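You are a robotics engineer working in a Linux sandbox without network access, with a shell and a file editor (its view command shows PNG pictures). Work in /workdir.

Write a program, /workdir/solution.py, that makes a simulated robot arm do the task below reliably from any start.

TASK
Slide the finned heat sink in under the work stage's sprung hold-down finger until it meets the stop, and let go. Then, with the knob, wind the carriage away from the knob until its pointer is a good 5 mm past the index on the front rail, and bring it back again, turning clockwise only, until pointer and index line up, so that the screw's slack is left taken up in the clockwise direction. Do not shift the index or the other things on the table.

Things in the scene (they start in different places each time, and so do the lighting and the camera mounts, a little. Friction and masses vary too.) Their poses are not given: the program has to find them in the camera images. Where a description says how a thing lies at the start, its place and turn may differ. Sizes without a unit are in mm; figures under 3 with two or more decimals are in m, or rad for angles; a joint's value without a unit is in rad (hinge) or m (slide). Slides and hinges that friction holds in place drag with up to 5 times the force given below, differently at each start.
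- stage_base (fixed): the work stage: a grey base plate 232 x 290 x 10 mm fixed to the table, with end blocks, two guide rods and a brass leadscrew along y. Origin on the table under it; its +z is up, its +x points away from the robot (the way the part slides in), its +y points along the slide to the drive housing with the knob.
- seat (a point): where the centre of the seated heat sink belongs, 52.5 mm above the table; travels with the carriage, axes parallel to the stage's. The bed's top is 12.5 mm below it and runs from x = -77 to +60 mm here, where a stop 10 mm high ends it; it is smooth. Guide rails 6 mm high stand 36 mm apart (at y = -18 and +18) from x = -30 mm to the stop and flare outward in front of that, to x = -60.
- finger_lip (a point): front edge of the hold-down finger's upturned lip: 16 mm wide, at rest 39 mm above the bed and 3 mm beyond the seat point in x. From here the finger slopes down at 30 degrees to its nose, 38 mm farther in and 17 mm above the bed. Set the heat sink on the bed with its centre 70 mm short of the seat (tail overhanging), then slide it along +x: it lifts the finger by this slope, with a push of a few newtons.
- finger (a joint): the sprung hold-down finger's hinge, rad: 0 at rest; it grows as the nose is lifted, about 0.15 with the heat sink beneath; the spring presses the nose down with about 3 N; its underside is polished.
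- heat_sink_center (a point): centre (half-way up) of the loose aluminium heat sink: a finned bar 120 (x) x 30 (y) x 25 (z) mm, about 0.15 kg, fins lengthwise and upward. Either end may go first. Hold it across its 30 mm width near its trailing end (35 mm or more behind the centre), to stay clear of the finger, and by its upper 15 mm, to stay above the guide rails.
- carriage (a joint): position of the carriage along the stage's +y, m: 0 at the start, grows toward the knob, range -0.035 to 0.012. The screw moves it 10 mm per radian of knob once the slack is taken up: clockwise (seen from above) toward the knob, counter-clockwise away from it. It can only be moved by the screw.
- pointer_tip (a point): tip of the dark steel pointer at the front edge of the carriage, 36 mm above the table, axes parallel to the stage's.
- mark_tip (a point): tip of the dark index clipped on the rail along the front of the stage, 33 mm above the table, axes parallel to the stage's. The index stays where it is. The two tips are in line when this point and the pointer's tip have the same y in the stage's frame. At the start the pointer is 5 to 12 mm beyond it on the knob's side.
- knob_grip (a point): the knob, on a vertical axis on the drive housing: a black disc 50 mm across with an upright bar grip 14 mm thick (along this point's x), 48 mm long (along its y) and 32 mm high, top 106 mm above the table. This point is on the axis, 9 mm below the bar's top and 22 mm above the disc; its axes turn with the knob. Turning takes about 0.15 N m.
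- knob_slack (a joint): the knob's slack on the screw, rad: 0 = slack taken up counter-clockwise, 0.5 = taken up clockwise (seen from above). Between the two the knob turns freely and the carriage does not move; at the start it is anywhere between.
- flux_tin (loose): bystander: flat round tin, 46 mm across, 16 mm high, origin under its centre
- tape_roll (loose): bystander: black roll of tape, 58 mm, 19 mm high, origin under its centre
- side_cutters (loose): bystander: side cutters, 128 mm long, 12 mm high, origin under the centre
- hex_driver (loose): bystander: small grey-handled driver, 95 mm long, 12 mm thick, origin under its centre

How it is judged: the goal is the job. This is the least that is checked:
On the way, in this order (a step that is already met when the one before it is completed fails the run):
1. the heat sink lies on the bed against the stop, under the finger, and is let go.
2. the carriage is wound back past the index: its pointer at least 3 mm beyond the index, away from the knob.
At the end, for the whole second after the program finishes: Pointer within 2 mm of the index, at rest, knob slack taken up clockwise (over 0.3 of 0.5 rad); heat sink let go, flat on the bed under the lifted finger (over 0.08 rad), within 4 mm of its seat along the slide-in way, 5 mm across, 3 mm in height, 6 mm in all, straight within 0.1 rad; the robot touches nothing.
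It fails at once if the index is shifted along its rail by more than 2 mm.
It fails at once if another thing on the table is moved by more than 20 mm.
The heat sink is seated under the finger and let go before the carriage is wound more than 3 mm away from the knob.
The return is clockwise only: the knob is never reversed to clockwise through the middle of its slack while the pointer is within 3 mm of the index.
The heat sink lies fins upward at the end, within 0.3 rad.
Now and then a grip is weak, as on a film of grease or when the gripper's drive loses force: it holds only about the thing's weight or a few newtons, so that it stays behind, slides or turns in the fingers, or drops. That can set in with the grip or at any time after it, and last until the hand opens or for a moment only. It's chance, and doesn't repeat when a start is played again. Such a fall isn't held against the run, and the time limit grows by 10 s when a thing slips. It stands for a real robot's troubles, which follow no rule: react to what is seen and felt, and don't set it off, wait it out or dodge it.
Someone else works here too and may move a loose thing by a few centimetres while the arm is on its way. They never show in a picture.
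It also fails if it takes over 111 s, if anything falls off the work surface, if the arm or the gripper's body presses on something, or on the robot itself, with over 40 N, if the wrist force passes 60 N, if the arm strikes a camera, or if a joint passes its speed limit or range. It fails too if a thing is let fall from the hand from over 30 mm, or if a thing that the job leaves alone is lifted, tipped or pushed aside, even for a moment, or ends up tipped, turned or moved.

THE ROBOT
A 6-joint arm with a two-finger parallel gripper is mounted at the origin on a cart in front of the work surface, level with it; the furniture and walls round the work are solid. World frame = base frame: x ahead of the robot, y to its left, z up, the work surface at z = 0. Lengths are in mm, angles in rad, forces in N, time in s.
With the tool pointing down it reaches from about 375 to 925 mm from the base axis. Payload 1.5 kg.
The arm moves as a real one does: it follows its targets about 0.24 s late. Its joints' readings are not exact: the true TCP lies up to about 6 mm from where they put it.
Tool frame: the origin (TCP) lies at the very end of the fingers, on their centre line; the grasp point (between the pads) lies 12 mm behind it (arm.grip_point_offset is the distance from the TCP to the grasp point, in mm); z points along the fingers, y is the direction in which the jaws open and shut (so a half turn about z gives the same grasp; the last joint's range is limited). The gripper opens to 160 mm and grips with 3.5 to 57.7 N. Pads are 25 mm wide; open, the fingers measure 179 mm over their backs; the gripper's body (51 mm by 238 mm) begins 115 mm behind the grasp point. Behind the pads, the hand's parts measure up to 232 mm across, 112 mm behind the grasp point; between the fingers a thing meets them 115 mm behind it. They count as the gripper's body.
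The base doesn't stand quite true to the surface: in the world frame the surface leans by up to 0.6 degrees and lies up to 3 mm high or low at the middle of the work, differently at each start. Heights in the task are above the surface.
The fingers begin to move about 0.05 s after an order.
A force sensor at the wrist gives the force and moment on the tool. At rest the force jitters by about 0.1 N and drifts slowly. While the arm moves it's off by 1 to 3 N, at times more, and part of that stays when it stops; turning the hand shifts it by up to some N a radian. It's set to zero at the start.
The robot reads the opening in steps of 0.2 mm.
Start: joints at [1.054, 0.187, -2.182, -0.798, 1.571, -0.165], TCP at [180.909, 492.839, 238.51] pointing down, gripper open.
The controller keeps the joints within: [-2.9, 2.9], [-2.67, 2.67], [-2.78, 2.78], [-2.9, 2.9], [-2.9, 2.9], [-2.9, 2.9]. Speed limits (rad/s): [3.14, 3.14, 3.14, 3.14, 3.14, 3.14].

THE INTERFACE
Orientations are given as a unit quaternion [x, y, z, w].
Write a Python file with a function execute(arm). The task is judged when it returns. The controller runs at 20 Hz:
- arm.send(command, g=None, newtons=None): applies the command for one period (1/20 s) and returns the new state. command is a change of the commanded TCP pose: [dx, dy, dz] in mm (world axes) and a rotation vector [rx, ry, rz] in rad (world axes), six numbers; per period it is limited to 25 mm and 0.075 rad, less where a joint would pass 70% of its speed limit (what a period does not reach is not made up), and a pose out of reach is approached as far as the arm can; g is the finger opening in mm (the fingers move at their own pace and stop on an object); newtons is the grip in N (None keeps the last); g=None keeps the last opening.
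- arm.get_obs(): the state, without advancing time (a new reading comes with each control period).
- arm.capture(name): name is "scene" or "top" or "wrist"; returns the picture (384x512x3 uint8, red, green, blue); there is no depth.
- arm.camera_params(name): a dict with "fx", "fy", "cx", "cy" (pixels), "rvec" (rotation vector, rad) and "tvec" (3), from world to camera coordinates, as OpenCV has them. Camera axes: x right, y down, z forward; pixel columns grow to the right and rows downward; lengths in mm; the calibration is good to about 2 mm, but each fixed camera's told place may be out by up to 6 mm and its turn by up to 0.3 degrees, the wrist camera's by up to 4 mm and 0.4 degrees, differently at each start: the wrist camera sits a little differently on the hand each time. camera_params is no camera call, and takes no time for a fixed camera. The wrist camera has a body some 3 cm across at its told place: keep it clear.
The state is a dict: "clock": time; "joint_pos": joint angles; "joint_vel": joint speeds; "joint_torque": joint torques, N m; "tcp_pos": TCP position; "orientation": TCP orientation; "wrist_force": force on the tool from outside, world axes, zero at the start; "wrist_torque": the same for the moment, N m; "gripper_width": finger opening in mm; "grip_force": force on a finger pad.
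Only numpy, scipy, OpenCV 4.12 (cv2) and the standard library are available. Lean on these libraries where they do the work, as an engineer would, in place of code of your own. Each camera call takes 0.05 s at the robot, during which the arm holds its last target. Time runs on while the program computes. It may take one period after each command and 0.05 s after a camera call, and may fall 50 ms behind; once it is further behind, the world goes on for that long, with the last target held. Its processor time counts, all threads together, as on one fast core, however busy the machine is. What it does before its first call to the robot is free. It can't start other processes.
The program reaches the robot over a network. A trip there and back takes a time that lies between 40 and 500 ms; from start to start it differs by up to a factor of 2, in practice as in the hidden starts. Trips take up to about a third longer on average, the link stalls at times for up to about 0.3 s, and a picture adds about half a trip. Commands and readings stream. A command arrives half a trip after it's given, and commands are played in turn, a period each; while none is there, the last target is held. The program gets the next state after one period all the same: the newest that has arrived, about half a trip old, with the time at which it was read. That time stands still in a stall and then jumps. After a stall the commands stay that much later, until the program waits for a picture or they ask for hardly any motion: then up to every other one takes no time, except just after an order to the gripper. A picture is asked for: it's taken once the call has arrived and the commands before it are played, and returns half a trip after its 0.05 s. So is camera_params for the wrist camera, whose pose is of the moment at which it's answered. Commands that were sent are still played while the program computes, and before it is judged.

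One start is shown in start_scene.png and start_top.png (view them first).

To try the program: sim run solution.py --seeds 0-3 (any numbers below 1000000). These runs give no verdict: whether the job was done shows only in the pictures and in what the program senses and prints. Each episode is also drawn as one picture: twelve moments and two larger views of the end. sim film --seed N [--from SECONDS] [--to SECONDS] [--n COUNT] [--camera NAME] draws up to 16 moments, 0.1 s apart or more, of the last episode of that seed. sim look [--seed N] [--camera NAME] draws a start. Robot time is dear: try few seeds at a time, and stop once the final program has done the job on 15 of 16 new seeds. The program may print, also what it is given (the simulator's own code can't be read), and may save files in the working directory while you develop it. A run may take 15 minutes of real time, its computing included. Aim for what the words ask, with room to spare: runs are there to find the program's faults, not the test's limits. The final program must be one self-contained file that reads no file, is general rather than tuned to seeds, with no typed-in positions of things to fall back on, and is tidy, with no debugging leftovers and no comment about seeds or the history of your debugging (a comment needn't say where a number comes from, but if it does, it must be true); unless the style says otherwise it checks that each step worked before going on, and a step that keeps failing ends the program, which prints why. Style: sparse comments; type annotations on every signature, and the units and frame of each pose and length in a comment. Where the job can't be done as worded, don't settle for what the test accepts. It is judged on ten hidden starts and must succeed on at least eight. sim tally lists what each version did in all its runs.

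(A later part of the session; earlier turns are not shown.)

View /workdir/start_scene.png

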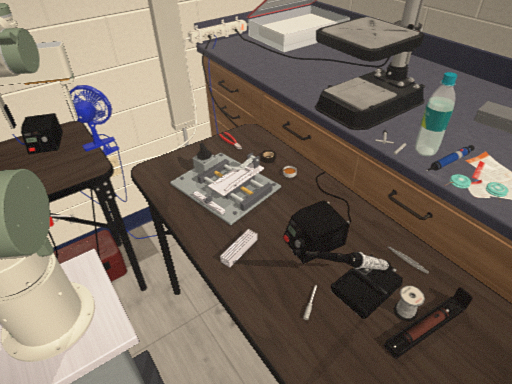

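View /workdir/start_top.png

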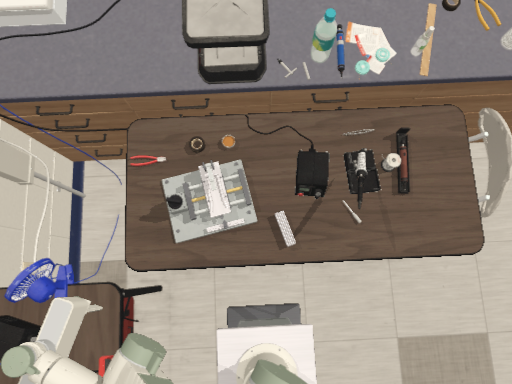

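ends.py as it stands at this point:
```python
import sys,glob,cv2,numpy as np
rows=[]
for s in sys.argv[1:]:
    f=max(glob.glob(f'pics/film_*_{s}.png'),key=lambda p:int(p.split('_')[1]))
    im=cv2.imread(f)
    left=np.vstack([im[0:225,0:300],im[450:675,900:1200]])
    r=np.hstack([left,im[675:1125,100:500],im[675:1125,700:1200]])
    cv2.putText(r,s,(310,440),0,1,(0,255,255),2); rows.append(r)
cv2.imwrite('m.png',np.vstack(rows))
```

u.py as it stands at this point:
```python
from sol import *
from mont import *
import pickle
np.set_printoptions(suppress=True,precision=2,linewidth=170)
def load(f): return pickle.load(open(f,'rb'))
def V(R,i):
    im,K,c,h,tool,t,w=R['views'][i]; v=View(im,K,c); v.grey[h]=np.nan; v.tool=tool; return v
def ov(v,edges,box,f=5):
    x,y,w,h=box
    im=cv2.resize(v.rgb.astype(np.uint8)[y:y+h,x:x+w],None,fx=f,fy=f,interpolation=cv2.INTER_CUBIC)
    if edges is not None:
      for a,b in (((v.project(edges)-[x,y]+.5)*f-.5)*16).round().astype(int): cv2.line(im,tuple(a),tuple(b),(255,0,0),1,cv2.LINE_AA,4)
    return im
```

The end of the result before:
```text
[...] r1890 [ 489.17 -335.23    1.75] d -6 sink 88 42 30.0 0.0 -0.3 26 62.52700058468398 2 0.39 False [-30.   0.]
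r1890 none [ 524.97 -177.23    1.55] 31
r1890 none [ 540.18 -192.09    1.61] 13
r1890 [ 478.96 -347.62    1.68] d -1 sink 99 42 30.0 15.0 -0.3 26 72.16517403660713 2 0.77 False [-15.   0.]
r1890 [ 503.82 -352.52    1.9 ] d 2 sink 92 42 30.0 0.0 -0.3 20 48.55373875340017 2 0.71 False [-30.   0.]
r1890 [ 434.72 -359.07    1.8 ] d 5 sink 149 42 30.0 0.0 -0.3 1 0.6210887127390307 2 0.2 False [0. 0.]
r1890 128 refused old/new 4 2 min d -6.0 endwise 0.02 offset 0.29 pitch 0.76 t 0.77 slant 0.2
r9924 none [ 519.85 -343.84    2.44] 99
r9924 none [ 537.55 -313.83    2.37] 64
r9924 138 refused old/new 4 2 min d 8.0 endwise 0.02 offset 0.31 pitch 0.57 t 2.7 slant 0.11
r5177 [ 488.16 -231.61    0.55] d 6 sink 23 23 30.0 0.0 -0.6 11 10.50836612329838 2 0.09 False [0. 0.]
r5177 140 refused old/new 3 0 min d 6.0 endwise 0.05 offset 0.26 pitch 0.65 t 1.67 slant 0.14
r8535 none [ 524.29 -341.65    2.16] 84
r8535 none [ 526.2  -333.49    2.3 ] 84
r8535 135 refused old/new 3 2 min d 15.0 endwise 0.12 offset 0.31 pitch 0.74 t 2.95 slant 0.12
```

```bash
cd /workdir && sim run solution.py --seeds 211-214 && python3 ends.py 211 212 213 214
```

View /workdir/m.png

```text
seed 211: ran (64.53 s, 0.76 s of it while the program computed)
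  peaks (forces smoothed over 0.04 s; joint_speed as a share of its limit): {'wrist_N': 25.24, 'joint_speed': 0.41}; upsets: ['heat_sink was moved 22 mm at 6.8 s']
  printed:
    Trying again: the wrist camera cannot make out the stage
    Trying again: the wrist camera cannot make out the stage
    Trying again: the wrist camera cannot make out the stage
    Stopped: the wrist camera cannot make out the stage
seed 212: ran (65.11 s, 0.81 s of it while the program computed)
  peaks (forces smoothed over 0.04 s; joint_speed as a share of its limit): {'wrist_N': 25.44, 'joint_speed': 0.48}
  printed:
    Done: heat sink seated, pointer +0.3 mm from the index
seed 213: ran (54.31 s, 0.78 s of it while the program computed)
  peaks (forces smoothed over 0.04 s; joint_speed as a share of its limit): {'wrist_N': 23.97, 'joint_speed': 0.45}
  printed:
    Done: heat sink seated, pointer +0.2 mm from the index
seed 214: ran (64.45 s, 0.76 s of it while the program computed)
  peaks (forces smoothed over 0.04 s; joint_speed as a share of its limit): {'wrist_N': 30.54, 'joint_speed': 0.52}; upsets: ['heat_sink was moved 24 mm at 6.6 s']
  printed:
    Done: heat sink seated, pointer +0.3 mm from the index
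seed 211 drawn, picture: /workdir/pics/film_52_211.png
seed 212 drawn, picture: /workdir/pics/film_52_212.png
seed 213 drawn, picture: /workdir/pics/film_52_213.png
seed 214 drawn, picture: /workdir/pics/film_52_214.png
4 run
```

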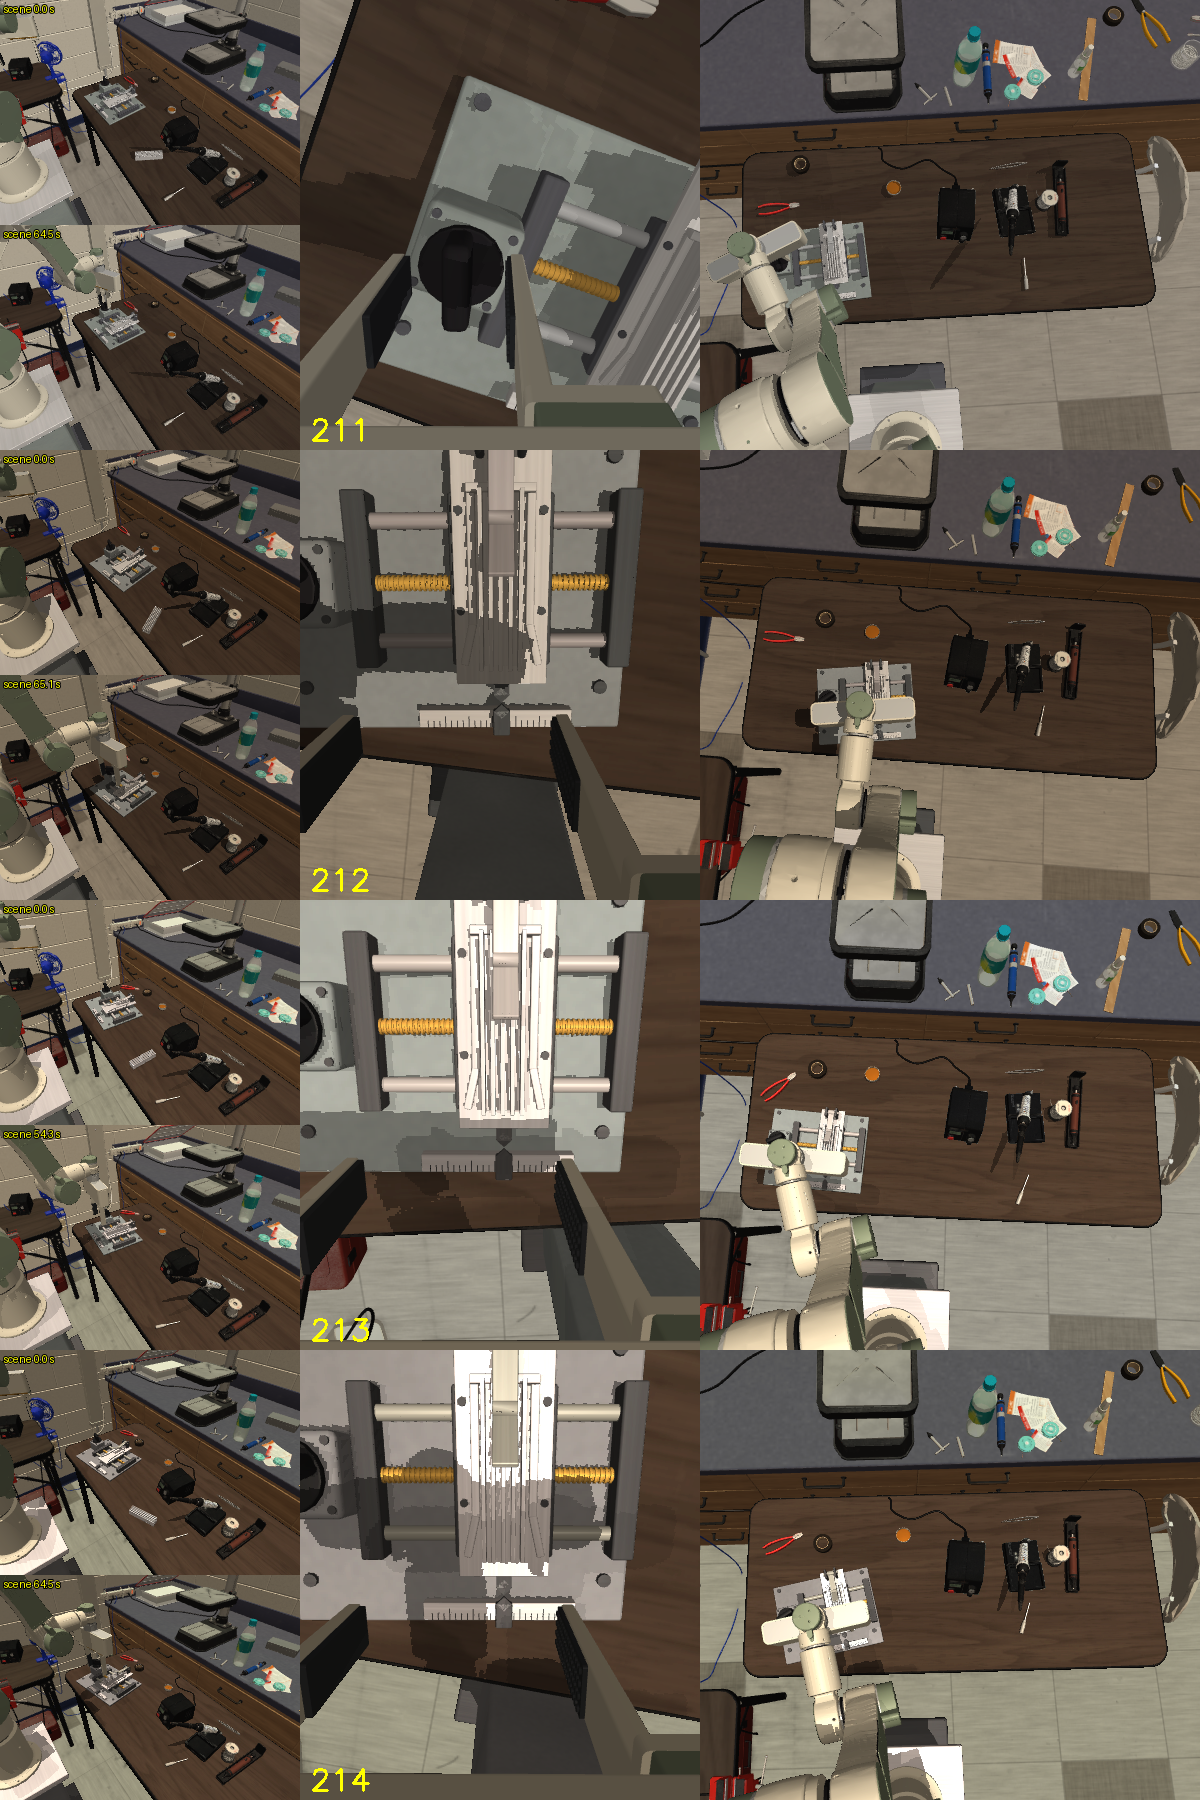

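```bash
cd /workdir && cp dev.py peek.py && cat >> peek.py <<'E'
_p=persist
def persist(a,b,tries=4): return _p(a,b,1)
_ms=measure_stage
def measure_stage(v,s,p=0.):
    _R.setdefault('ms',[]).append((len(_R['views'])-1,s.frame,s.carriage,p)); return _ms(v,s,p)
E
sim run peek.py --seeds 211; cat t3.py; cat tk.py
```

```text
seed 211: ran (50.13 s, 0.72 s of it while the program computed)
  peaks (forces smoothed over 0.04 s; joint_speed as a share of its limit): {'wrist_N': 24.76, 'joint_speed': 0.41}; upsets: ['heat_sink was moved 22 mm at 6.8 s']
  printed:
    4.6 #3 measure_stage [-0.17 -0.87  0.4 ] -30.0 | F [-0.1 -0.1 -0.1] w 160.0
    4.6 #3 measure_stage [-0.01  0.06 -0.09] -30.08 | F [-0.1 -0.1 -0.1] w 160.0
    4.6 #3 measure_index -41.46 | F [-0.1 -0.1 -0.1] w 160.0
    4.6 #3 gate -76.0 iron [ 6.  0.  3. 21.] 169 | F [-0.1 -0.1 -0.1] w 160.0
    6.0 #3 plan_hold 30.0 0.0 -0.0 -0.48 33.25 | F [ 0.  -0.3  0.4] w 52.5
    8.1 #4 measure_sink [ 501.13 -188.53    0.05] [11.74 14.54  0.05] 0.77 | F [ 0.  -0.   0.2] w 52.0
    8.1 #4 plan_hold 30.0 0.0 -0.0 -0.51 26.18 | F [ 0.  -0.   0.2] w 52.0
    9.4 #5 measure_sink [ 501.71 -186.94    0.78] [-0.28  1.67  0.73] 0.82 | F [-0.1 -0.1  0.1] w 52.0
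    15.5 #6 measure_sink [479.77  32.74  61.86] [-0.66 -0.08 -1.01] 0.7 | F [-0.2 -0.3 -1.7] w 29.8
    19.8 #6 touch True 9.63 | F [-0.9 -0.3  3.2] w 29.8
    22.3 #7 measure_stage [-0.44  0.14  0.01] -29.72 | F [-0.  -0.1  0.2] w 52.0
    22.3 #7 measure_on_bed -63.0  | F [-0.  -0.1  0.2] w 52.0
    32.5 #7 touch True 5.75 | F [-8.8 -1.9 14.3] w 30.0
    35.1 #8 measure_stage [-0.01  0.12 -0.19] -29.74 | F [-0.  -0.2  0. ] w 52.0
    35.1 #8 measure_on_bed 0.0  | F [-0.  -0.2  0. ] w 52.0
    37.4 #9 measure_stage [ 2.59 -1.08  1.59] -29.62 | F [ 0.2 -0.3  0.3] w 104.1
    37.4 #9 measure_bar -1.83 | F [ 0.2 -0.3  0.3] w 104.1
    41.5 #10 measure_stage [-0.78 -0.08 -1.26] -30.04 | F [-0.1 -0.1  0. ] w 52.0
    47.2 #11 measure_stage [0.1  0.   0.68] -46.28 | F [-1.1 -2.5  2.6] w 13.8
    Stopped: the wrist camera cannot make out the stage
    d/r8535.pk
    weak []
seed 211 drawn, picture: /workdir/pics/film_53_211.png
1 run
from u import *
import re
rng=np.random.default_rng(0)
for f in re.findall('d/r[0-9]*.pk',open('out100.txt').read())+['d/s1.pk','d/s20.pk','d/s26b.pk','d/s31.pk','d/j108.pk']:
    R=load(f);top=V(R,0); s,fr=match_look(top,STAGE_LOOK,around(.6,.06)); cl=Clutter(top,V(R,1),fr); g=plan_gate(cl,fr)
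    print(f,cl.clearance(np.linspace((498,-314,181),(621,-349,98),8)).round(),(inv(fr)@g)[0,3].round(),[measure_on_bed(V(R,i),Stage(seat@pose(z=-40),0.)) for i,seat in R.get('bed',[])])
    if len(R['views'])<6: continue
    sk=match_look(top,SINK_LOOK,around(1.5,.12),lambda p:over_plate(fr,p,10))[1]
    for i in (4,5):
        if f=='d/r1890.pk' and 0: continue
        v=V(R,i); k=measure_sink(v,sk,52); o=[measure_sink(v,k@pose(*rng.uniform(-1,1,4)*[35,35,6,.3]),52) for _ in range(12)]
        n=sum(x is None for x in o); o=np.array([x[:3,3] for x in o if x is not None]); print('    ',i,n,np.median(o,0),np.ptp(o,axis=0),np.percentile(stripiness(v,k,around(50,1)),[50,75]))
from u import *
import glob
L=[s for f in ('s20','s26','s1') for s in load('d/%s.pk'%f)['log']][::5]
q=np.array([s['joint_pos'] for s in L]); P=np.array([s['tcp_pos'] for s in L]); Rm=Rotation.from_quat([s['orientation'] for s in L]).as_matrix()
def res(p):
    h,l1,l2,a,z0,d=p
    W=P-Rm[:,:,2]*h; b=q[:,1]-q[:,2]; c=b+q[:,3]
    r=l1*np.sin(q[:,1])+l2*np.sin(b)+a*np.sin(c); z=z0+l1*np.cos(q[:,1])+l2*np.cos(b)+a*np.cos(c)
    return (np.c_[r*np.cos(q[:,0])-d*np.sin(q[:,0]),r*np.sin(q[:,0])+d*np.cos(q[:,0]),z]-W).ravel()
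r=least_squares(res,[350,400,400,100,200,0]); print(r.x,abs(r.fun).max(),q.min(0),q.max(0))
for f in ('s31','s26','s20','s1'):
    R=load('d/%s.pk'%f); cl=Clutter([V(R,0),V(R,1)],pose(560,200)); g=np.argwhere(cl.distances==0)*10+cl.origin
    g=g[(g[:,1]>-265)&(g[:,1]<-100)]; print(f,[(z,int((g[:,2]==z).sum())) for z in range(30,200,10)])
s=pickle.load(open('d/e1.pk','rb'))[0]
ims=[]
for i,box in ((1,(250,170,160,150)),(19,(120,0,160,150)),(18,(0,0,160,150))):
    v=View(s[i][1],*read_camera(s[i][2])); ims.append(ov(v,np.concatenate([chain(np.array([(585,-140,z),(585,-245,z),(730,-245,z),(730,-140,z),(585,-140,z)],float)) for z in (0,100)]),box,4))
mont(ims)
```

```bash
cd /workdir && cat > t8.py <<'E'
from u import *
R=load('d/r8535.pk'); ims=[]
fits=[]; _f=View.fit
def fit(s,m,*a): r=_f(s,m,*a); fits.append((r,m(r.params))); return r
View.fit=fit
for i,fr,c,p in R['ms'][-3:]:
    v=V(R,i)
    try: measure_stage(v,Stage(fr,c),p)
    except Failure: print('fail')
    r,e=fits[-1]; n=len(carriage_edges()); print(i,c,p,r.params,r.share(),r.share(slice(n)),r.matched.sum(),r.visible[:n].sum(),r.matched[:n].sum())
    im=ov(v,None,(200,60,312,300),2); im0=im.copy()
    for (a,b),vis,m in zip((((v.project(e)-[200,60]+.5)*2-.5)*16).round().astype(int),r.visible,r.matched):
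        if vis: cv2.line(im,tuple(a),tuple(b),(0,255,0) if m else (255,0,0),1,cv2.LINE_AA,4)
    ims.append(np.hstack([im0,im]))
cv2.imwrite('m.png',np.vstack(ims)[...,::-1])
E
python3 t8.py
```

View /workdir/m.png

```text
10 -29.620663313494003 2.0 [ 0.25 -0.05  0.35  0.    0.01 -0.   -0.42] 1.0 1.0 56 25 25
11 -30.038260388291 21.91964442415184 [-0.15 -0.18  0.86 -0.   -0.01  0.    0.76] 0.7682926829268293 0.64 63 50 32
fail
12 -46.27555177432587 5.682353038116972 [ 0.06 -0.05  0.85  0.    0.    0.   -0.08] 0.6153846153846154 0.42857142857142855 40 42 18
```

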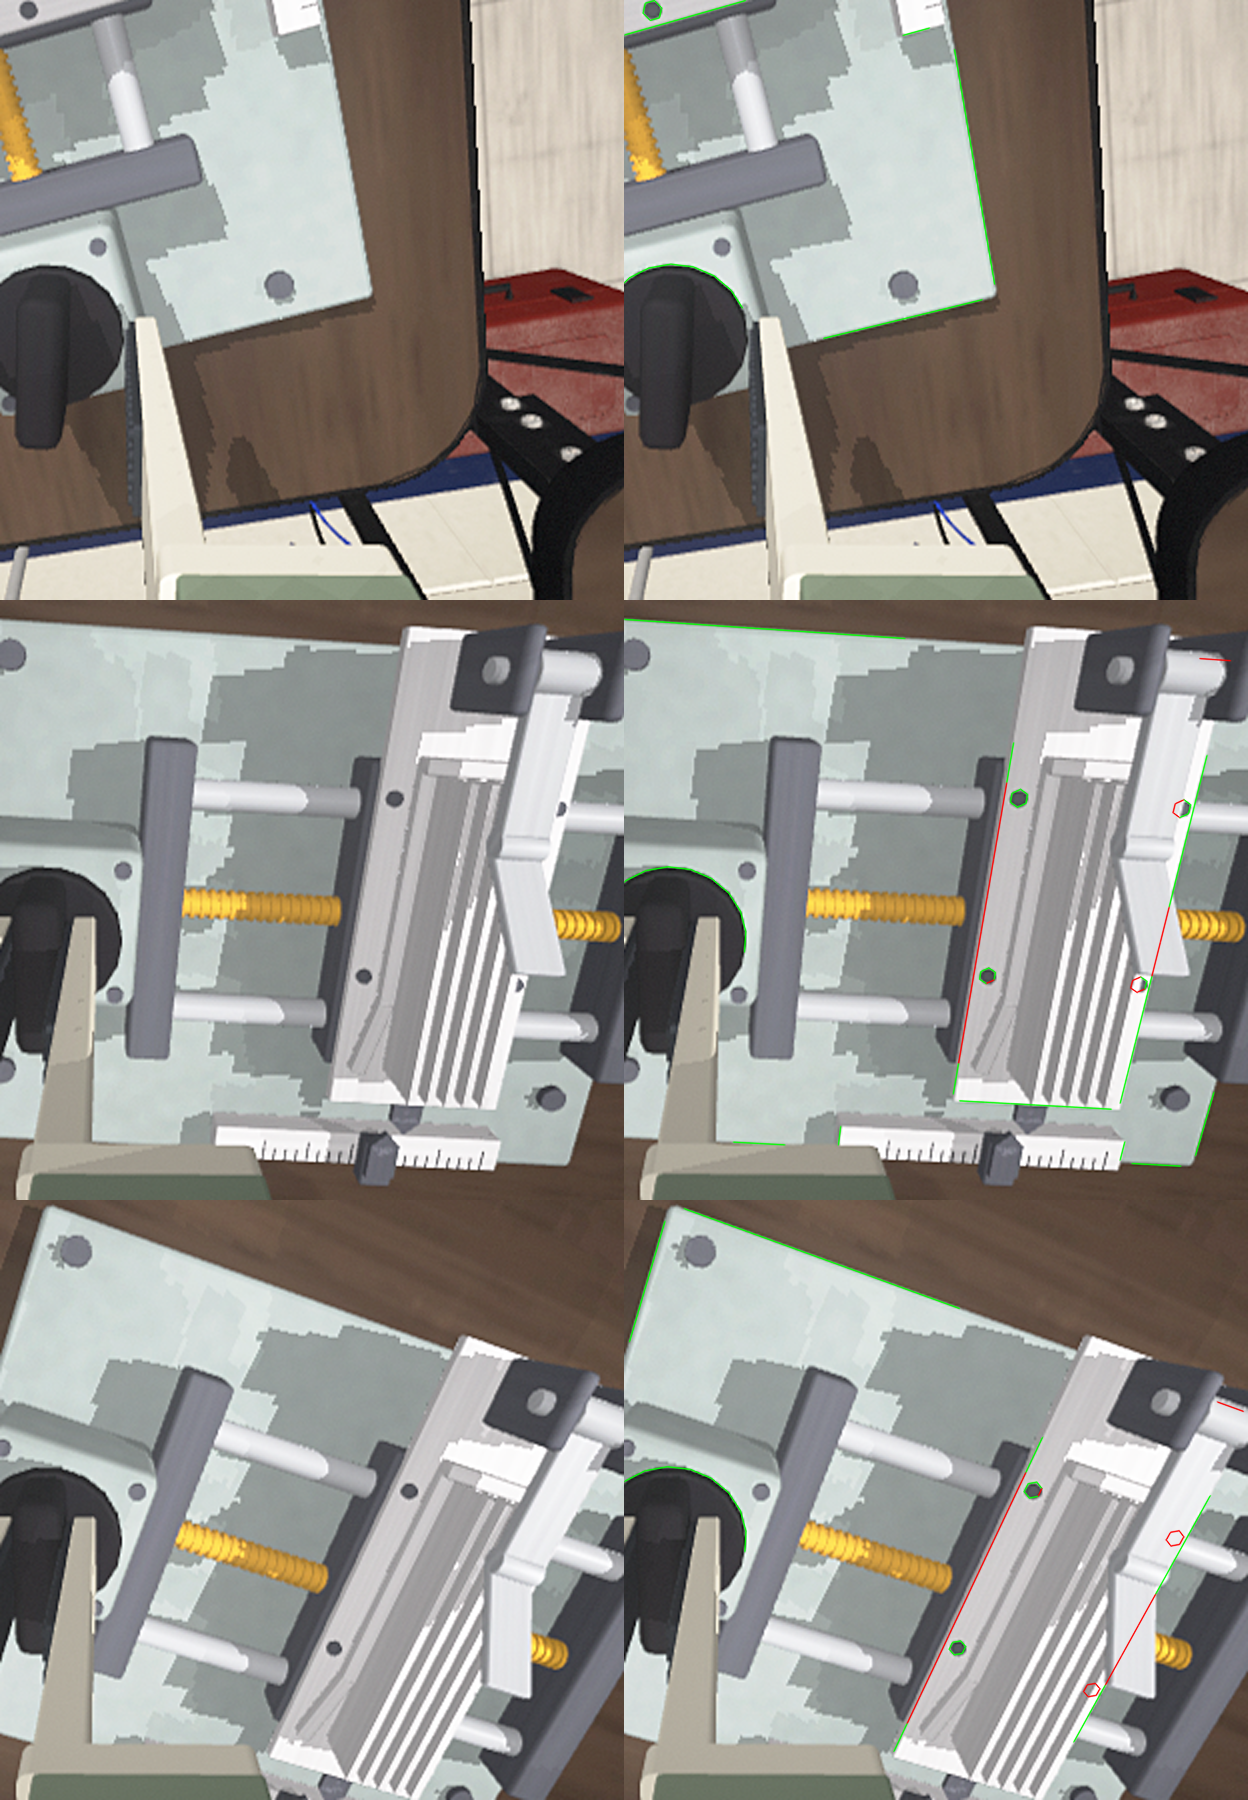

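```bash
cd /workdir && cat > t9.py <<'E'
from u import *
import glob
def cedges(eye,drop):
    rim=with_mirror(np.concatenate([line((70,35,40),(-74,35,40),10),line((-77,32,40),(-77,0,40),3)]))
    return np.concatenate([rim,*(arc((x,y,41),3.3,2*np.pi,0,6) for x in (-19.8,50.4) for y in (30,-30) if not drop or abs(eye[1]-y)<130 or eye[1]*y>0)])
def ms(view,stage,play,drop,reaches):
    fixed,moving=base_edges(view.eye_in(stage.frame)),cedges(view.eye_in(stage.seat()),drop)
    frame,carriage=stage.frame,stage.carriage
    frame=frame@pose(*view.fit(lambda p:apply(frame@pose(*p),fixed),(2,2,1),(5,2)).params)
    found=view.search(frame@pose(y=carriage),moving,grid(0,around(play,.5),0),np.zeros(1),1.5); carriage=(inv(frame)@found)[1,3]
    fit=view.fit(lambda p:apply(frame@pose(*p[:6]),np.concatenate([moving+[0,carriage+p[6],0],fixed])),(4,4,4,.02,.008,.008,3),reaches)
    n=len(moving)
    return Stage(frame@pose(*fit.params[:6]),carriage+fit.params[6]),fit.share(slice(n)),fit.share(slice(26,n)),fit.params[6]
F={}
for f in sorted(glob.glob('d/r*.pk'))+['d/s1.pk','d/s20.pk','d/s26b.pk','d/j108.pk']:
    R=load(f)
    if len(R['views'])<10: continue
    s,rough=match_look(V(R,0),STAGE_LOOK,around(.6,.06)); v=V(R,3)
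    e=np.concatenate([base_edges(v.eye_in(rough)),cedges(None,0)+[0,-30,0]])
    st=measure_stage(v,Stage(v.search(rough,e,grid(around(30,3),around(30,3),0),around(.06,.03),4)))
    for i in range(4,len(R['views'])):
        v=V(R,i); t=(inv(st.frame)@v.tool)[:3,3]
        if t[1]<90 or norm(v.camera[:3,3]-v.tool[:3,3])>400: continue
        st=ms(v,st,22,0,(3,2))[0]; row=''
        for k,(d,r) in enumerate(((0,(3,2)),(1,(3,2)),(1,(3,2,1)))):
            s2,sh,sc,dp=ms(v,st,22,d,r); row+=' | %.2f %.2f %.2f %+.1f'%(s2.carriage,sh,sc,dp)
            for off in (-14,-9,-6,6,9,14):
                s3,sh3,sc3,_=ms(v,Stage(st.frame,st.carriage+off),3,d,r)
                if abs(s3.carriage-s2.carriage)>1: F.setdefault(k,[]).append((sh3,sc3))
        print(f,i,'eye %4.0f'%v.eye_in(st.seat())[1],row)
for k,a in F.items(): print(k,len(a),np.percentile(a,[50,90,99,100],axis=0).T)
E
python3 t9.py
```

```text
d/r1278.pk 9 eye  122  | -30.11 0.98 1.00 +0.0 | -30.11 0.97 1.00 +0.0 | -30.14 0.97 1.00 -0.0
d/r1278.pk 10 eye   52  | -30.31 1.00 1.00 -0.0 | -30.31 1.00 1.00 -0.0 | -30.31 1.00 1.00 -0.0
d/r1278.pk 11 eye   93  | -42.02 0.98 0.96 -0.0 | -42.02 0.98 0.96 -0.0 | -42.07 0.98 0.96 -0.1
d/r1278.pk 12 eye   63  | -41.21 0.95 0.89 -0.0 | -41.21 0.95 0.89 -0.0 | -41.19 0.95 0.89 +0.0
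d/r1278.pk 13 eye   53  | -36.47 0.96 0.92 +0.0 | -36.47 0.96 0.92 +0.0 | -36.49 0.96 0.92 -0.0
d/r1278.pk 14 eye   54  | -35.25 0.92 0.83 -0.0 | -35.25 0.92 0.83 -0.0 | -35.25 0.92 0.83 -0.0
d/r1890.pk 11 eye  125  | -30.27 0.93 0.92 +0.0 | -30.27 0.97 1.00 +0.0 | -30.35 0.97 1.00 -0.1
d/r1890.pk 12 eye   55  | -30.23 1.00 1.00 -0.0 | -30.23 1.00 1.00 -0.0 | -30.23 1.00 1.00 -0.0
d/r1890.pk 13 eye  132  | -38.66 0.91 0.88 +0.5 | -38.67 0.97 1.00 -0.0 | -38.75 0.97 1.00 -0.1
d/r1890.pk 14 eye   72  | -38.70 0.95 0.95 -0.0 | -38.70 0.95 0.95 -0.0 | -38.74 0.95 0.95 -0.0
d/r1890.pk 15 eye  123  | -45.08 0.82 0.71 +0.5 | -45.07 0.95 1.00 +0.5 | -45.10 0.95 1.00 +0.5
d/r1890.pk 16 eye   76  | -43.68 0.98 0.94 +0.0 | -43.68 0.98 0.94 +0.0 | -43.68 0.98 0.94 +0.0
d/r1890.pk 17 eye   55  | -38.57 1.00 1.00 +0.0 | -38.57 1.00 1.00 +0.0 | -38.59 1.00 1.00 -0.0
d/r1890.pk 18 eye   54  | -37.51 1.00 1.00 +0.0 | -37.51 1.00 1.00 +0.0 | -37.53 1.00 1.00 -0.0
d/r3359.pk 9 eye  125  | -30.22 0.95 0.96 +0.0 | -30.28 0.94 0.92 -0.1 | -30.36 0.94 0.92 -0.1
d/r3359.pk 10 eye   57  | -30.38 0.88 0.75 +0.0 | -30.38 0.88 0.75 +0.0 | -30.40 0.88 0.75 -0.0
d/r3359.pk 11 eye   91  | -41.11 0.94 0.88 -0.5 | -41.11 0.94 0.88 -0.5 | -41.13 0.94 0.88 -0.5
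d/r3359.pk 12 eye  102  | -42.55 0.90 0.83 +0.0 | -42.57 0.87 0.67 -0.0 | -42.56 0.89 0.75 -0.0
d/r3359.pk 13 eye   67  | -41.00 0.92 0.83 +0.0 | -41.00 0.92 0.83 +0.0 | -40.95 0.92 0.83 +0.1
d/r3359.pk 14 eye   58  | -36.27 0.88 0.75 +0.0 | -36.27 0.88 0.75 +0.0 | -36.29 0.88 0.75 -0.0
d/r3359.pk 15 eye   58  | -35.10 0.88 0.75 -0.0 | -35.10 0.88 0.75 -0.0 | -35.14 0.88 0.75 -0.0
d/r4600.pk 13 eye  121  | -29.98 0.98 1.00 +0.0 | -30.04 0.97 1.00 -0.1 | -30.13 0.97 1.00 -0.1
d/r4600.pk 14 eye   49  | -30.33 0.92 0.83 +0.0 | -30.33 0.92 0.83 +0.0 | -30.34 0.92 0.83 -0.0
d/r4600.pk 15 eye  125  | -45.85 0.88 0.83 +0.5 | -45.85 0.92 0.92 -0.0 | -45.97 0.89 0.83 -0.1
d/r4600.pk 16 eye  124  | -45.88 0.86 0.79 +0.5 | -45.88 0.92 0.92 +0.0 | -45.96 0.92 0.92 -0.1
d/r4600.pk 17 eye   56  | -39.54 1.00 1.00 -0.0 | -39.54 1.00 1.00 -0.0 | -39.59 1.00 1.00 -0.0
d/r4600.pk 18 eye   54  | -38.32 0.93 0.83 +0.0 | -38.32 0.93 0.83 +0.0 | -38.37 0.93 0.83 -0.1
d/r4777.pk 9 eye  123  | -29.90 0.96 1.00 +0.0 | -29.93 0.97 1.00 -0.0 | -29.94 0.97 1.00 -0.0
d/r4777.pk 10 eye   49  | -30.34 1.00 1.00 +0.0 | -30.34 1.00 1.00 +0.0 | -30.34 1.00 1.00 +0.0
d/r4777.pk 11 eye  120  | -45.01 0.92 0.88 +0.5 | -45.01 0.97 1.00 +0.5 | -45.03 0.97 1.00 +0.5
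d/r4777.pk 12 eye   80  | -44.55 1.00 1.00 -0.0 | -44.55 1.00 1.00 -0.0 | -44.58 1.00 1.00 -0.0
d/r4777.pk 13 eye   56  | -39.55 0.94 0.85 -0.0 | -39.55 0.94 0.85 -0.0 | -39.53 0.97 0.93 +0.0
d/r4777.pk 14 eye   54  | -38.48 1.00 1.00 -0.0 | -38.48 1.00 1.00 -0.0 | -38.50 1.00 1.00 -0.0
d/r5177.pk 9 eye  127  | -30.21 0.95 0.96 +0.0 | -30.22 0.97 1.00 -0.0 | -30.25 0.94 1.00 -0.0
d/r5177.pk 10 eye   57  | -30.35 0.96 0.92 +0.0 | -30.35 0.96 0.92 +0.0 | -30.33 0.96 0.92 +0.0
d/r5177.pk 11 eye  108  | -43.43 0.90 0.83 +0.0 | -43.41 0.95 0.92 +0.0 | -43.42 0.97 1.00 +0.0
d/r5177.pk 12 eye  126  | -45.41 0.84 0.75 +0.5 | -45.38 0.95 1.00 +0.5 | -45.40 0.95 1.00 +0.5
d/r5177.pk 13 eye   81  | -44.07 0.93 0.89 -0.0 | -44.07 0.93 0.89 -0.0 | -44.06 0.93 0.89 +0.0
d/r5177.pk 14 eye   59  | -39.08 0.89 0.75 -0.0 | -39.08 0.89 0.75 -0.0 | -39.11 0.89 0.75 -0.0
d/r5177.pk 15 eye   57  | -38.02 0.93 0.83 +0.0 | -38.02 0.93 0.83 +0.0 | -38.04 0.96 0.92 -0.0
d/r5615.pk 9 eye  123  | -30.19 0.98 1.00 +0.0 | -30.23 0.97 1.00 -0.0 | -30.31 0.97 1.00 -0.1
d/r5615.pk 10 eye   51  | -30.09 1.00 1.00 +0.0 | -30.09 1.00 1.00 +0.0 | -30.08 1.00 1.00 +0.0
d/r5615.pk 11 eye  147  | -47.79 0.80 0.67 +0.5 | -47.76 0.95 1.00 +0.0 | -47.78 0.95 1.00 +0.0
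d/r5615.pk 12 eye   92  | -45.83 1.00 1.00 +0.0 | -45.83 1.00 1.00 +0.0 | -45.86 1.00 1.00 -0.0
d/r5615.pk 13 eye   64  | -40.95 1.00 1.00 -0.0 | -40.95 1.00 1.00 -0.0 | -40.95 1.00 1.00 -0.0
d/r5615.pk 14 eye   61  | -40.05 1.00 1.00 -0.0 | -40.05 1.00 1.00 -0.0 | -40.04 1.00 1.00 +0.0
d/r6738.pk 11 eye  127  | -30.27 0.98 1.00 -0.0 | -30.24 0.97 1.00 +0.0 | -30.26 0.97 1.00 +0.0
d/r6738.pk 12 eye   70  | -30.29 1.00 1.00 -0.0 | -30.29 1.00 1.00 -0.0 | -30.29 1.00 1.00 -0.0
d/r6738.pk 13 eye   91  | -41.10 0.98 0.96 +0.0 | -41.10 0.98 0.96 +0.0 | -41.13 1.00 1.00 -0.0
d/r6738.pk 14 eye  131  | -45.91 0.84 0.75 +0.0 | -45.89 0.95 1.00 +0.0 | -45.96 0.95 1.00 -0.0
d/r6738.pk 15 eye   83  | -44.40 0.98 0.94 -0.0 | -44.40 0.98 0.94 -0.0 | -44.42 0.98 0.94 -0.0
d/r6738.pk 16 eye   60  | -39.44 1.00 1.00 -0.0 | -39.44 1.00 1.00 -0.0 | -39.46 1.00 1.00 -0.0
d/r6738.pk 17 eye   57  | -38.35 1.00 1.00 -0.0 | -38.35 1.00 1.00 -0.0 | -38.35 1.00 1.00 -0.0
d/r682.pk 14 eye  122  | -30.01 0.96 0.96 +0.0 | -29.99 0.97 1.00 +0.0 | -29.99 0.97 1.00 +0.0
d/r682.pk 15 eye   57  | -30.25 1.00 1.00 +0.0 | -30.25 1.00 1.00 +0.0 | -30.29 0.97 0.94 -0.0
d/r682.pk 16 eye  106  | -43.39 0.92 0.88 +0.0 | -43.37 0.92 0.83 +0.0 | -43.36 0.92 0.83 +0.0
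d/r682.pk 17 eye  139  | -46.97 0.80 0.71 +0.5 | -46.94 0.89 0.92 +0.5 | -46.94 0.87 0.83 +0.5
d/r682.pk 18 eye   85  | -45.29 0.96 0.92 -0.0 | -45.29 0.96 0.92 -0.0 | -45.28 0.96 0.92 +0.0
d/r682.pk 19 eye  132  | -40.53 0.81 0.83 +0.0 | -40.51 0.83 1.00 +0.0 | -40.51 0.86 1.00 +0.0
d/r682.pk 20 eye   56  | -40.67 1.00 1.00 -0.0 | -40.67 1.00 1.00 -0.0 | -40.68 1.00 1.00 -0.0
d/r682.pk 21 eye   52  | -38.79 1.00 1.00 +0.0 | -38.79 1.00 1.00 +0.0 | -38.81 1.00 1.00 -0.0
d/r7156.pk 9 eye  128  | -29.86 0.98 1.00 +0.0 | -29.91 0.94 1.00 -0.0 | -30.02 0.97 1.00 -0.2
d/r7156.pk 10 eye   62  | -30.26 1.00 1.00 +0.0 | -30.26 1.00 1.00 +0.0 | -30.26 1.00 1.00 +0.0
d/r7156.pk 11 eye  126  | -45.35 0.90 0.88 +0.5 | -45.36 0.95 1.00 -0.0 | -45.38 0.95 1.00 -0.0
d/r7156.pk 12 eye  159  | -48.80 0.67 0.58 +0.5 | -48.84 0.87 1.00 +0.5 | -48.84 0.84 0.92 +0.5
d/r7156.pk 13 eye  104  | -47.31 0.94 0.92 +0.0 | -47.31 0.95 0.92 +0.0 | -47.35 0.97 1.00 -0.0
d/r7156.pk 14 eye   70  | -42.27 1.00 1.00 -0.0 | -42.27 1.00 1.00 -0.0 | -42.23 1.00 1.00 +0.0
d/r7156.pk 15 eye   65  | -41.34 0.95 0.89 -0.0 | -41.34 0.95 0.89 -0.0 | -41.27 0.95 0.89 +0.1
d/r8535.pk 9 eye  121  | -29.60 0.98 1.00 +0.0 | -29.58 0.94 0.92 +0.0 | -29.54 0.94 0.92 +0.1
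d/r8535.pk 10 eye   60  | -30.03 1.00 1.00 +0.0 | -30.03 1.00 1.00 +0.0 | -29.99 1.00 1.00 +0.0
d/r8535.pk 11 eye  134  | -46.25 0.64 0.67 +0.5 | -46.15 0.71 0.92 -0.4 | -46.17 0.95 1.00 -0.4
d/r8535.pk 12 eye  159  | -48.34 0.43 0.46 -0.5 | -48.24 0.60 0.92 -0.4 | -48.24 0.83 0.83 -0.4
d/r8816.pk 10 eye  121  | -29.52 0.98 1.00 +0.0 | -29.44 0.97 1.00 +0.1 | -29.38 0.97 1.00 +0.2
d/r8816.pk 11 eye   57  | -30.01 1.00 1.00 +0.0 | -30.01 1.00 1.00 +0.0 | -29.99 1.00 1.00 +0.0
d/r8816.pk 12 eye  103  | -42.50 0.76 0.92 -0.0 | -42.40 0.84 1.00 +0.1 | -42.39 0.95 1.00 +0.1
d/r8816.pk 13 eye  123  | -44.68 0.64 0.75 +0.0 | -44.64 0.66 0.92 -0.5 | -44.61 0.74 1.00 -0.4
d/r8816.pk 14 eye   78  | -43.45 0.98 1.00 -0.0 | -43.45 0.98 1.00 -0.0 | -43.39 0.98 1.00 +0.1
d/r8816.pk 15 eye   57  | -38.52 0.96 1.00 +0.0 | -38.52 0.96 1.00 +0.0 | -38.51 0.96 1.00 +0.0
d/r8816.pk 16 eye   56  | -37.26 0.96 1.00 -0.0 | -37.26 0.96 1.00 -0.0 | -37.25 0.96 1.00 +0.0
d/r8852.pk 10 eye  122  | -29.83 0.82 0.88 +0.0 | -29.89 0.79 0.83 -0.0 | -29.91 0.79 0.83 -0.1
d/r8852.pk 11 eye   55  | -30.20 0.88 0.83 +0.0 | -30.20 0.88 0.83 +0.0 | -30.19 0.92 0.83 +0.0
d/r8852.pk 12 eye   94  | -41.76 0.94 0.88 -0.0 | -41.76 0.94 0.88 -0.0 | -41.76 0.96 0.92 -0.0
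d/r8852.pk 13 eye  104  | -42.91 0.90 0.88 +0.0 | -42.90 0.89 0.83 +0.0 | -42.88 0.89 0.83 +0.0
d/r8852.pk 14 eye   67  | -41.79 0.90 0.78 -0.0 | -41.79 0.90 0.78 -0.0 | -41.78 0.92 0.83 -0.0
d/r8852.pk 15 eye   57  | -36.61 0.88 0.83 -0.0 | -36.61 0.88 0.83 -0.0 | -36.61 0.92 0.92 +0.0
d/r8852.pk 16 eye   57  | -35.49 0.96 0.92 -0.0 | -35.49 0.96 0.92 -0.0 | -35.48 0.96 0.92 +0.0
d/r9437.pk 9 eye  122  | -29.81 0.98 1.00 +0.0 | -29.88 0.97 1.00 -0.1 | -29.98 0.94 0.92 -0.2
d/r9437.pk 10 eye   62  | -30.17 0.94 0.89 +0.0 | -30.17 0.94 0.89 +0.0 | -30.14 0.94 0.89 +0.0
d/r9437.pk 11 eye   90  | -41.53 0.98 0.96 -0.0 | -41.53 0.98 0.96 -0.0 | -41.55 0.98 0.96 -0.0
d/r9437.pk 12 eye  120  | -45.13 0.90 0.88 +0.5 | -45.16 0.89 0.83 -0.0 | -45.28 0.87 0.75 -0.1
d/r9437.pk 13 eye   74  | -43.48 0.98 0.94 -0.0 | -43.48 0.98 0.94 -0.0 | -43.49 0.98 0.94 -0.0
d/r9437.pk 14 eye   54  | -38.70 0.97 0.92 -0.0 | -38.70 0.97 0.92 -0.0 | -38.73 0.97 0.92 -0.0
d/r9437.pk 15 eye   53  | -37.64 0.96 0.92 +0.0 | -37.64 0.96 0.92 +0.0 | -37.66 1.00 1.00 -0.0
d/r9924.pk 9 eye  123  | -29.98 0.89 0.96 +0.5 | -30.12 0.88 1.00 +0.3 | -30.18 0.79 0.92 +0.3
d/r9924.pk 10 eye   51  | -30.30 0.92 0.92 +0.0 | -30.30 0.92 0.92 +0.0 | -30.27 0.96 0.92 +0.0
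d/r9924.pk 11 eye  107  | -43.47 0.90 0.92 -0.0 | -43.48 0.92 1.00 -0.0 | -43.54 0.92 1.00 -0.1
d/r9924.pk 12 eye  118  | -44.71 0.82 0.88 +0.5 | -44.80 0.79 0.83 +0.4 | -44.83 0.79 0.83 +0.4
d/r9924.pk 13 eye   73  | -43.39 0.93 0.83 -0.0 | -43.39 0.93 0.83 -0.0 | -43.40 0.95 0.89 -0.0
d/r9924.pk 14 eye   54  | -38.34 0.86 0.67 -0.0 | -38.34 0.86 0.67 -0.0 | -38.34 0.89 0.75 -0.0
d/r9924.pk 15 eye   53  | -37.19 1.00 1.00 +0.0 | -37.19 1.00 1.00 +0.0 | -37.20 1.00 1.00 -0.0
d/s1.pk 13 eye  121  | -29.98 0.98 1.00 +0.0 | -30.04 0.97 1.00 -0.1 | -30.13 0.97 1.00 -0.1
d/s1.pk 14 eye   49  | -30.33 0.92 0.83 +0.0 | -30.33 0.92 0.83 +0.0 | -30.34 0.92 0.83 -0.0
d/s1.pk 15 eye  125  | -45.85 0.88 0.83 +0.5 | -45.85 0.92 0.92 -0.0 | -45.97 0.89 0.83 -0.1
d/s1.pk 16 eye  124  | -45.88 0.86 0.79 +0.5 | -45.88 0.92 0.92 +0.0 | -45.96 0.92 0.92 -0.1
d/s1.pk 17 eye   56  | -39.54 1.00 1.00 -0.0 | -39.54 1.00 1.00 -0.0 | -39.59 1.00 1.00 -0.0
d/s1.pk 18 eye   54  | -38.32 0.93 0.83 +0.0 | -38.32 0.93 0.83 +0.0 | -38.37 0.93 0.83 -0.1
d/s20.pk 10 eye  121  | -29.52 0.98 1.00 +0.0 | -29.44 0.97 1.00 +0.1 | -29.38 0.97 1.00 +0.2
d/s20.pk 11 eye   57  | -30.01 1.00 1.00 +0.0 | -30.01 1.00 1.00 +0.0 | -29.99 1.00 1.00 +0.0
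d/s20.pk 12 eye  103  | -42.50 0.76 0.92 -0.0 | -42.40 0.84 1.00 +0.1 | -42.39 0.95 1.00 +0.1
d/s20.pk 13 eye  123  | -44.68 0.64 0.75 +0.0 | -44.64 0.66 0.92 -0.5 | -44.61 0.74 1.00 -0.4
d/s20.pk 14 eye   78  | -43.45 0.98 1.00 -0.0 | -43.45 0.98 1.00 -0.0 | -43.39 0.98 1.00 +0.1
d/s20.pk 15 eye   57  | -38.52 0.96 1.00 +0.0 | -38.52 0.96 1.00 +0.0 | -38.51 0.96 1.00 +0.0
d/s20.pk 16 eye   56  | -37.26 0.96 1.00 -0.0 | -37.26 0.96 1.00 -0.0 | -37.25 0.96 1.00 +0.0
d/s26b.pk 9 eye  123  | -29.90 0.96 1.00 +0.0 | -29.93 0.97 1.00 -0.0 | -29.94 0.97 1.00 -0.0
d/s26b.pk 10 eye   49  | -30.34 1.00 1.00 +0.0 | -30.34 1.00 1.00 +0.0 | -30.34 1.00 1.00 +0.0
d/s26b.pk 11 eye  120  | -45.01 0.92 0.88 +0.5 | -45.01 0.97 1.00 +0.5 | -45.03 0.97 1.00 +0.5
d/s26b.pk 12 eye   80  | -44.55 1.00 1.00 -0.0 | -44.55 1.00 1.00 -0.0 | -44.58 1.00 1.00 -0.0
d/s26b.pk 13 eye   56  | -39.55 0.94 0.85 -0.0 | -39.55 0.94 0.85 -0.0 | -39.53 0.97 0.93 +0.0
d/s26b.pk 14 eye   54  | -38.48 1.00 1.00 -0.0 | -38.48 1.00 1.00 -0.0 | -38.50 1.00 1.00 -0.0
d/j108.pk 14 eye  122  | -30.01 0.96 0.96 +0.0 | -29.99 0.97 1.00 +0.0 | -29.99 0.97 1.00 +0.0
d/j108.pk 15 eye   57  | -30.25 1.00 1.00 +0.0 | -30.25 1.00 1.00 +0.0 | -30.29 0.97 0.94 -0.0
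d/j108.pk 16 eye  106  | -43.39 0.92 0.88 +0.0 | -43.37 0.92 0.83 +0.0 | -43.36 0.92 0.83 +0.0
d/j108.pk 17 eye  139  | -46.97 0.80 0.71 +0.5 | -46.94 0.89 0.92 +0.5 | -46.94 0.87 0.83 +0.5
d/j108.pk 18 eye   85  | -45.29 0.96 0.92 -0.0 | -45.29 0.96 0.92 -0.0 | -45.28 0.96 0.92 +0.0
d/j108.pk 19 eye  132  | -40.53 0.81 0.83 +0.0 | -40.51 0.83 1.00 +0.0 | -40.51 0.86 1.00 +0.0
d/j108.pk 20 eye   56  | -40.67 1.00 1.00 -0.0 | -40.67 1.00 1.00 -0.0 | -40.68 1.00 1.00 -0.0
d/j108.pk 21 eye   52  | -38.79 1.00 1.00 +0.0 | -38.79 1.00 1.00 +0.0 | -38.81 1.00 1.00 -0.0
0 709 [[0.28 0.41 0.54 0.56]
 [0.17 0.38 0.5  0.67]]
1 713 [[0.29 0.43 0.55 0.61]
 [0.17 0.42 0.75 0.83]]
2 713 [[0.32 0.48 0.59 0.61]
 [0.17 0.5  0.71 0.83]]
```

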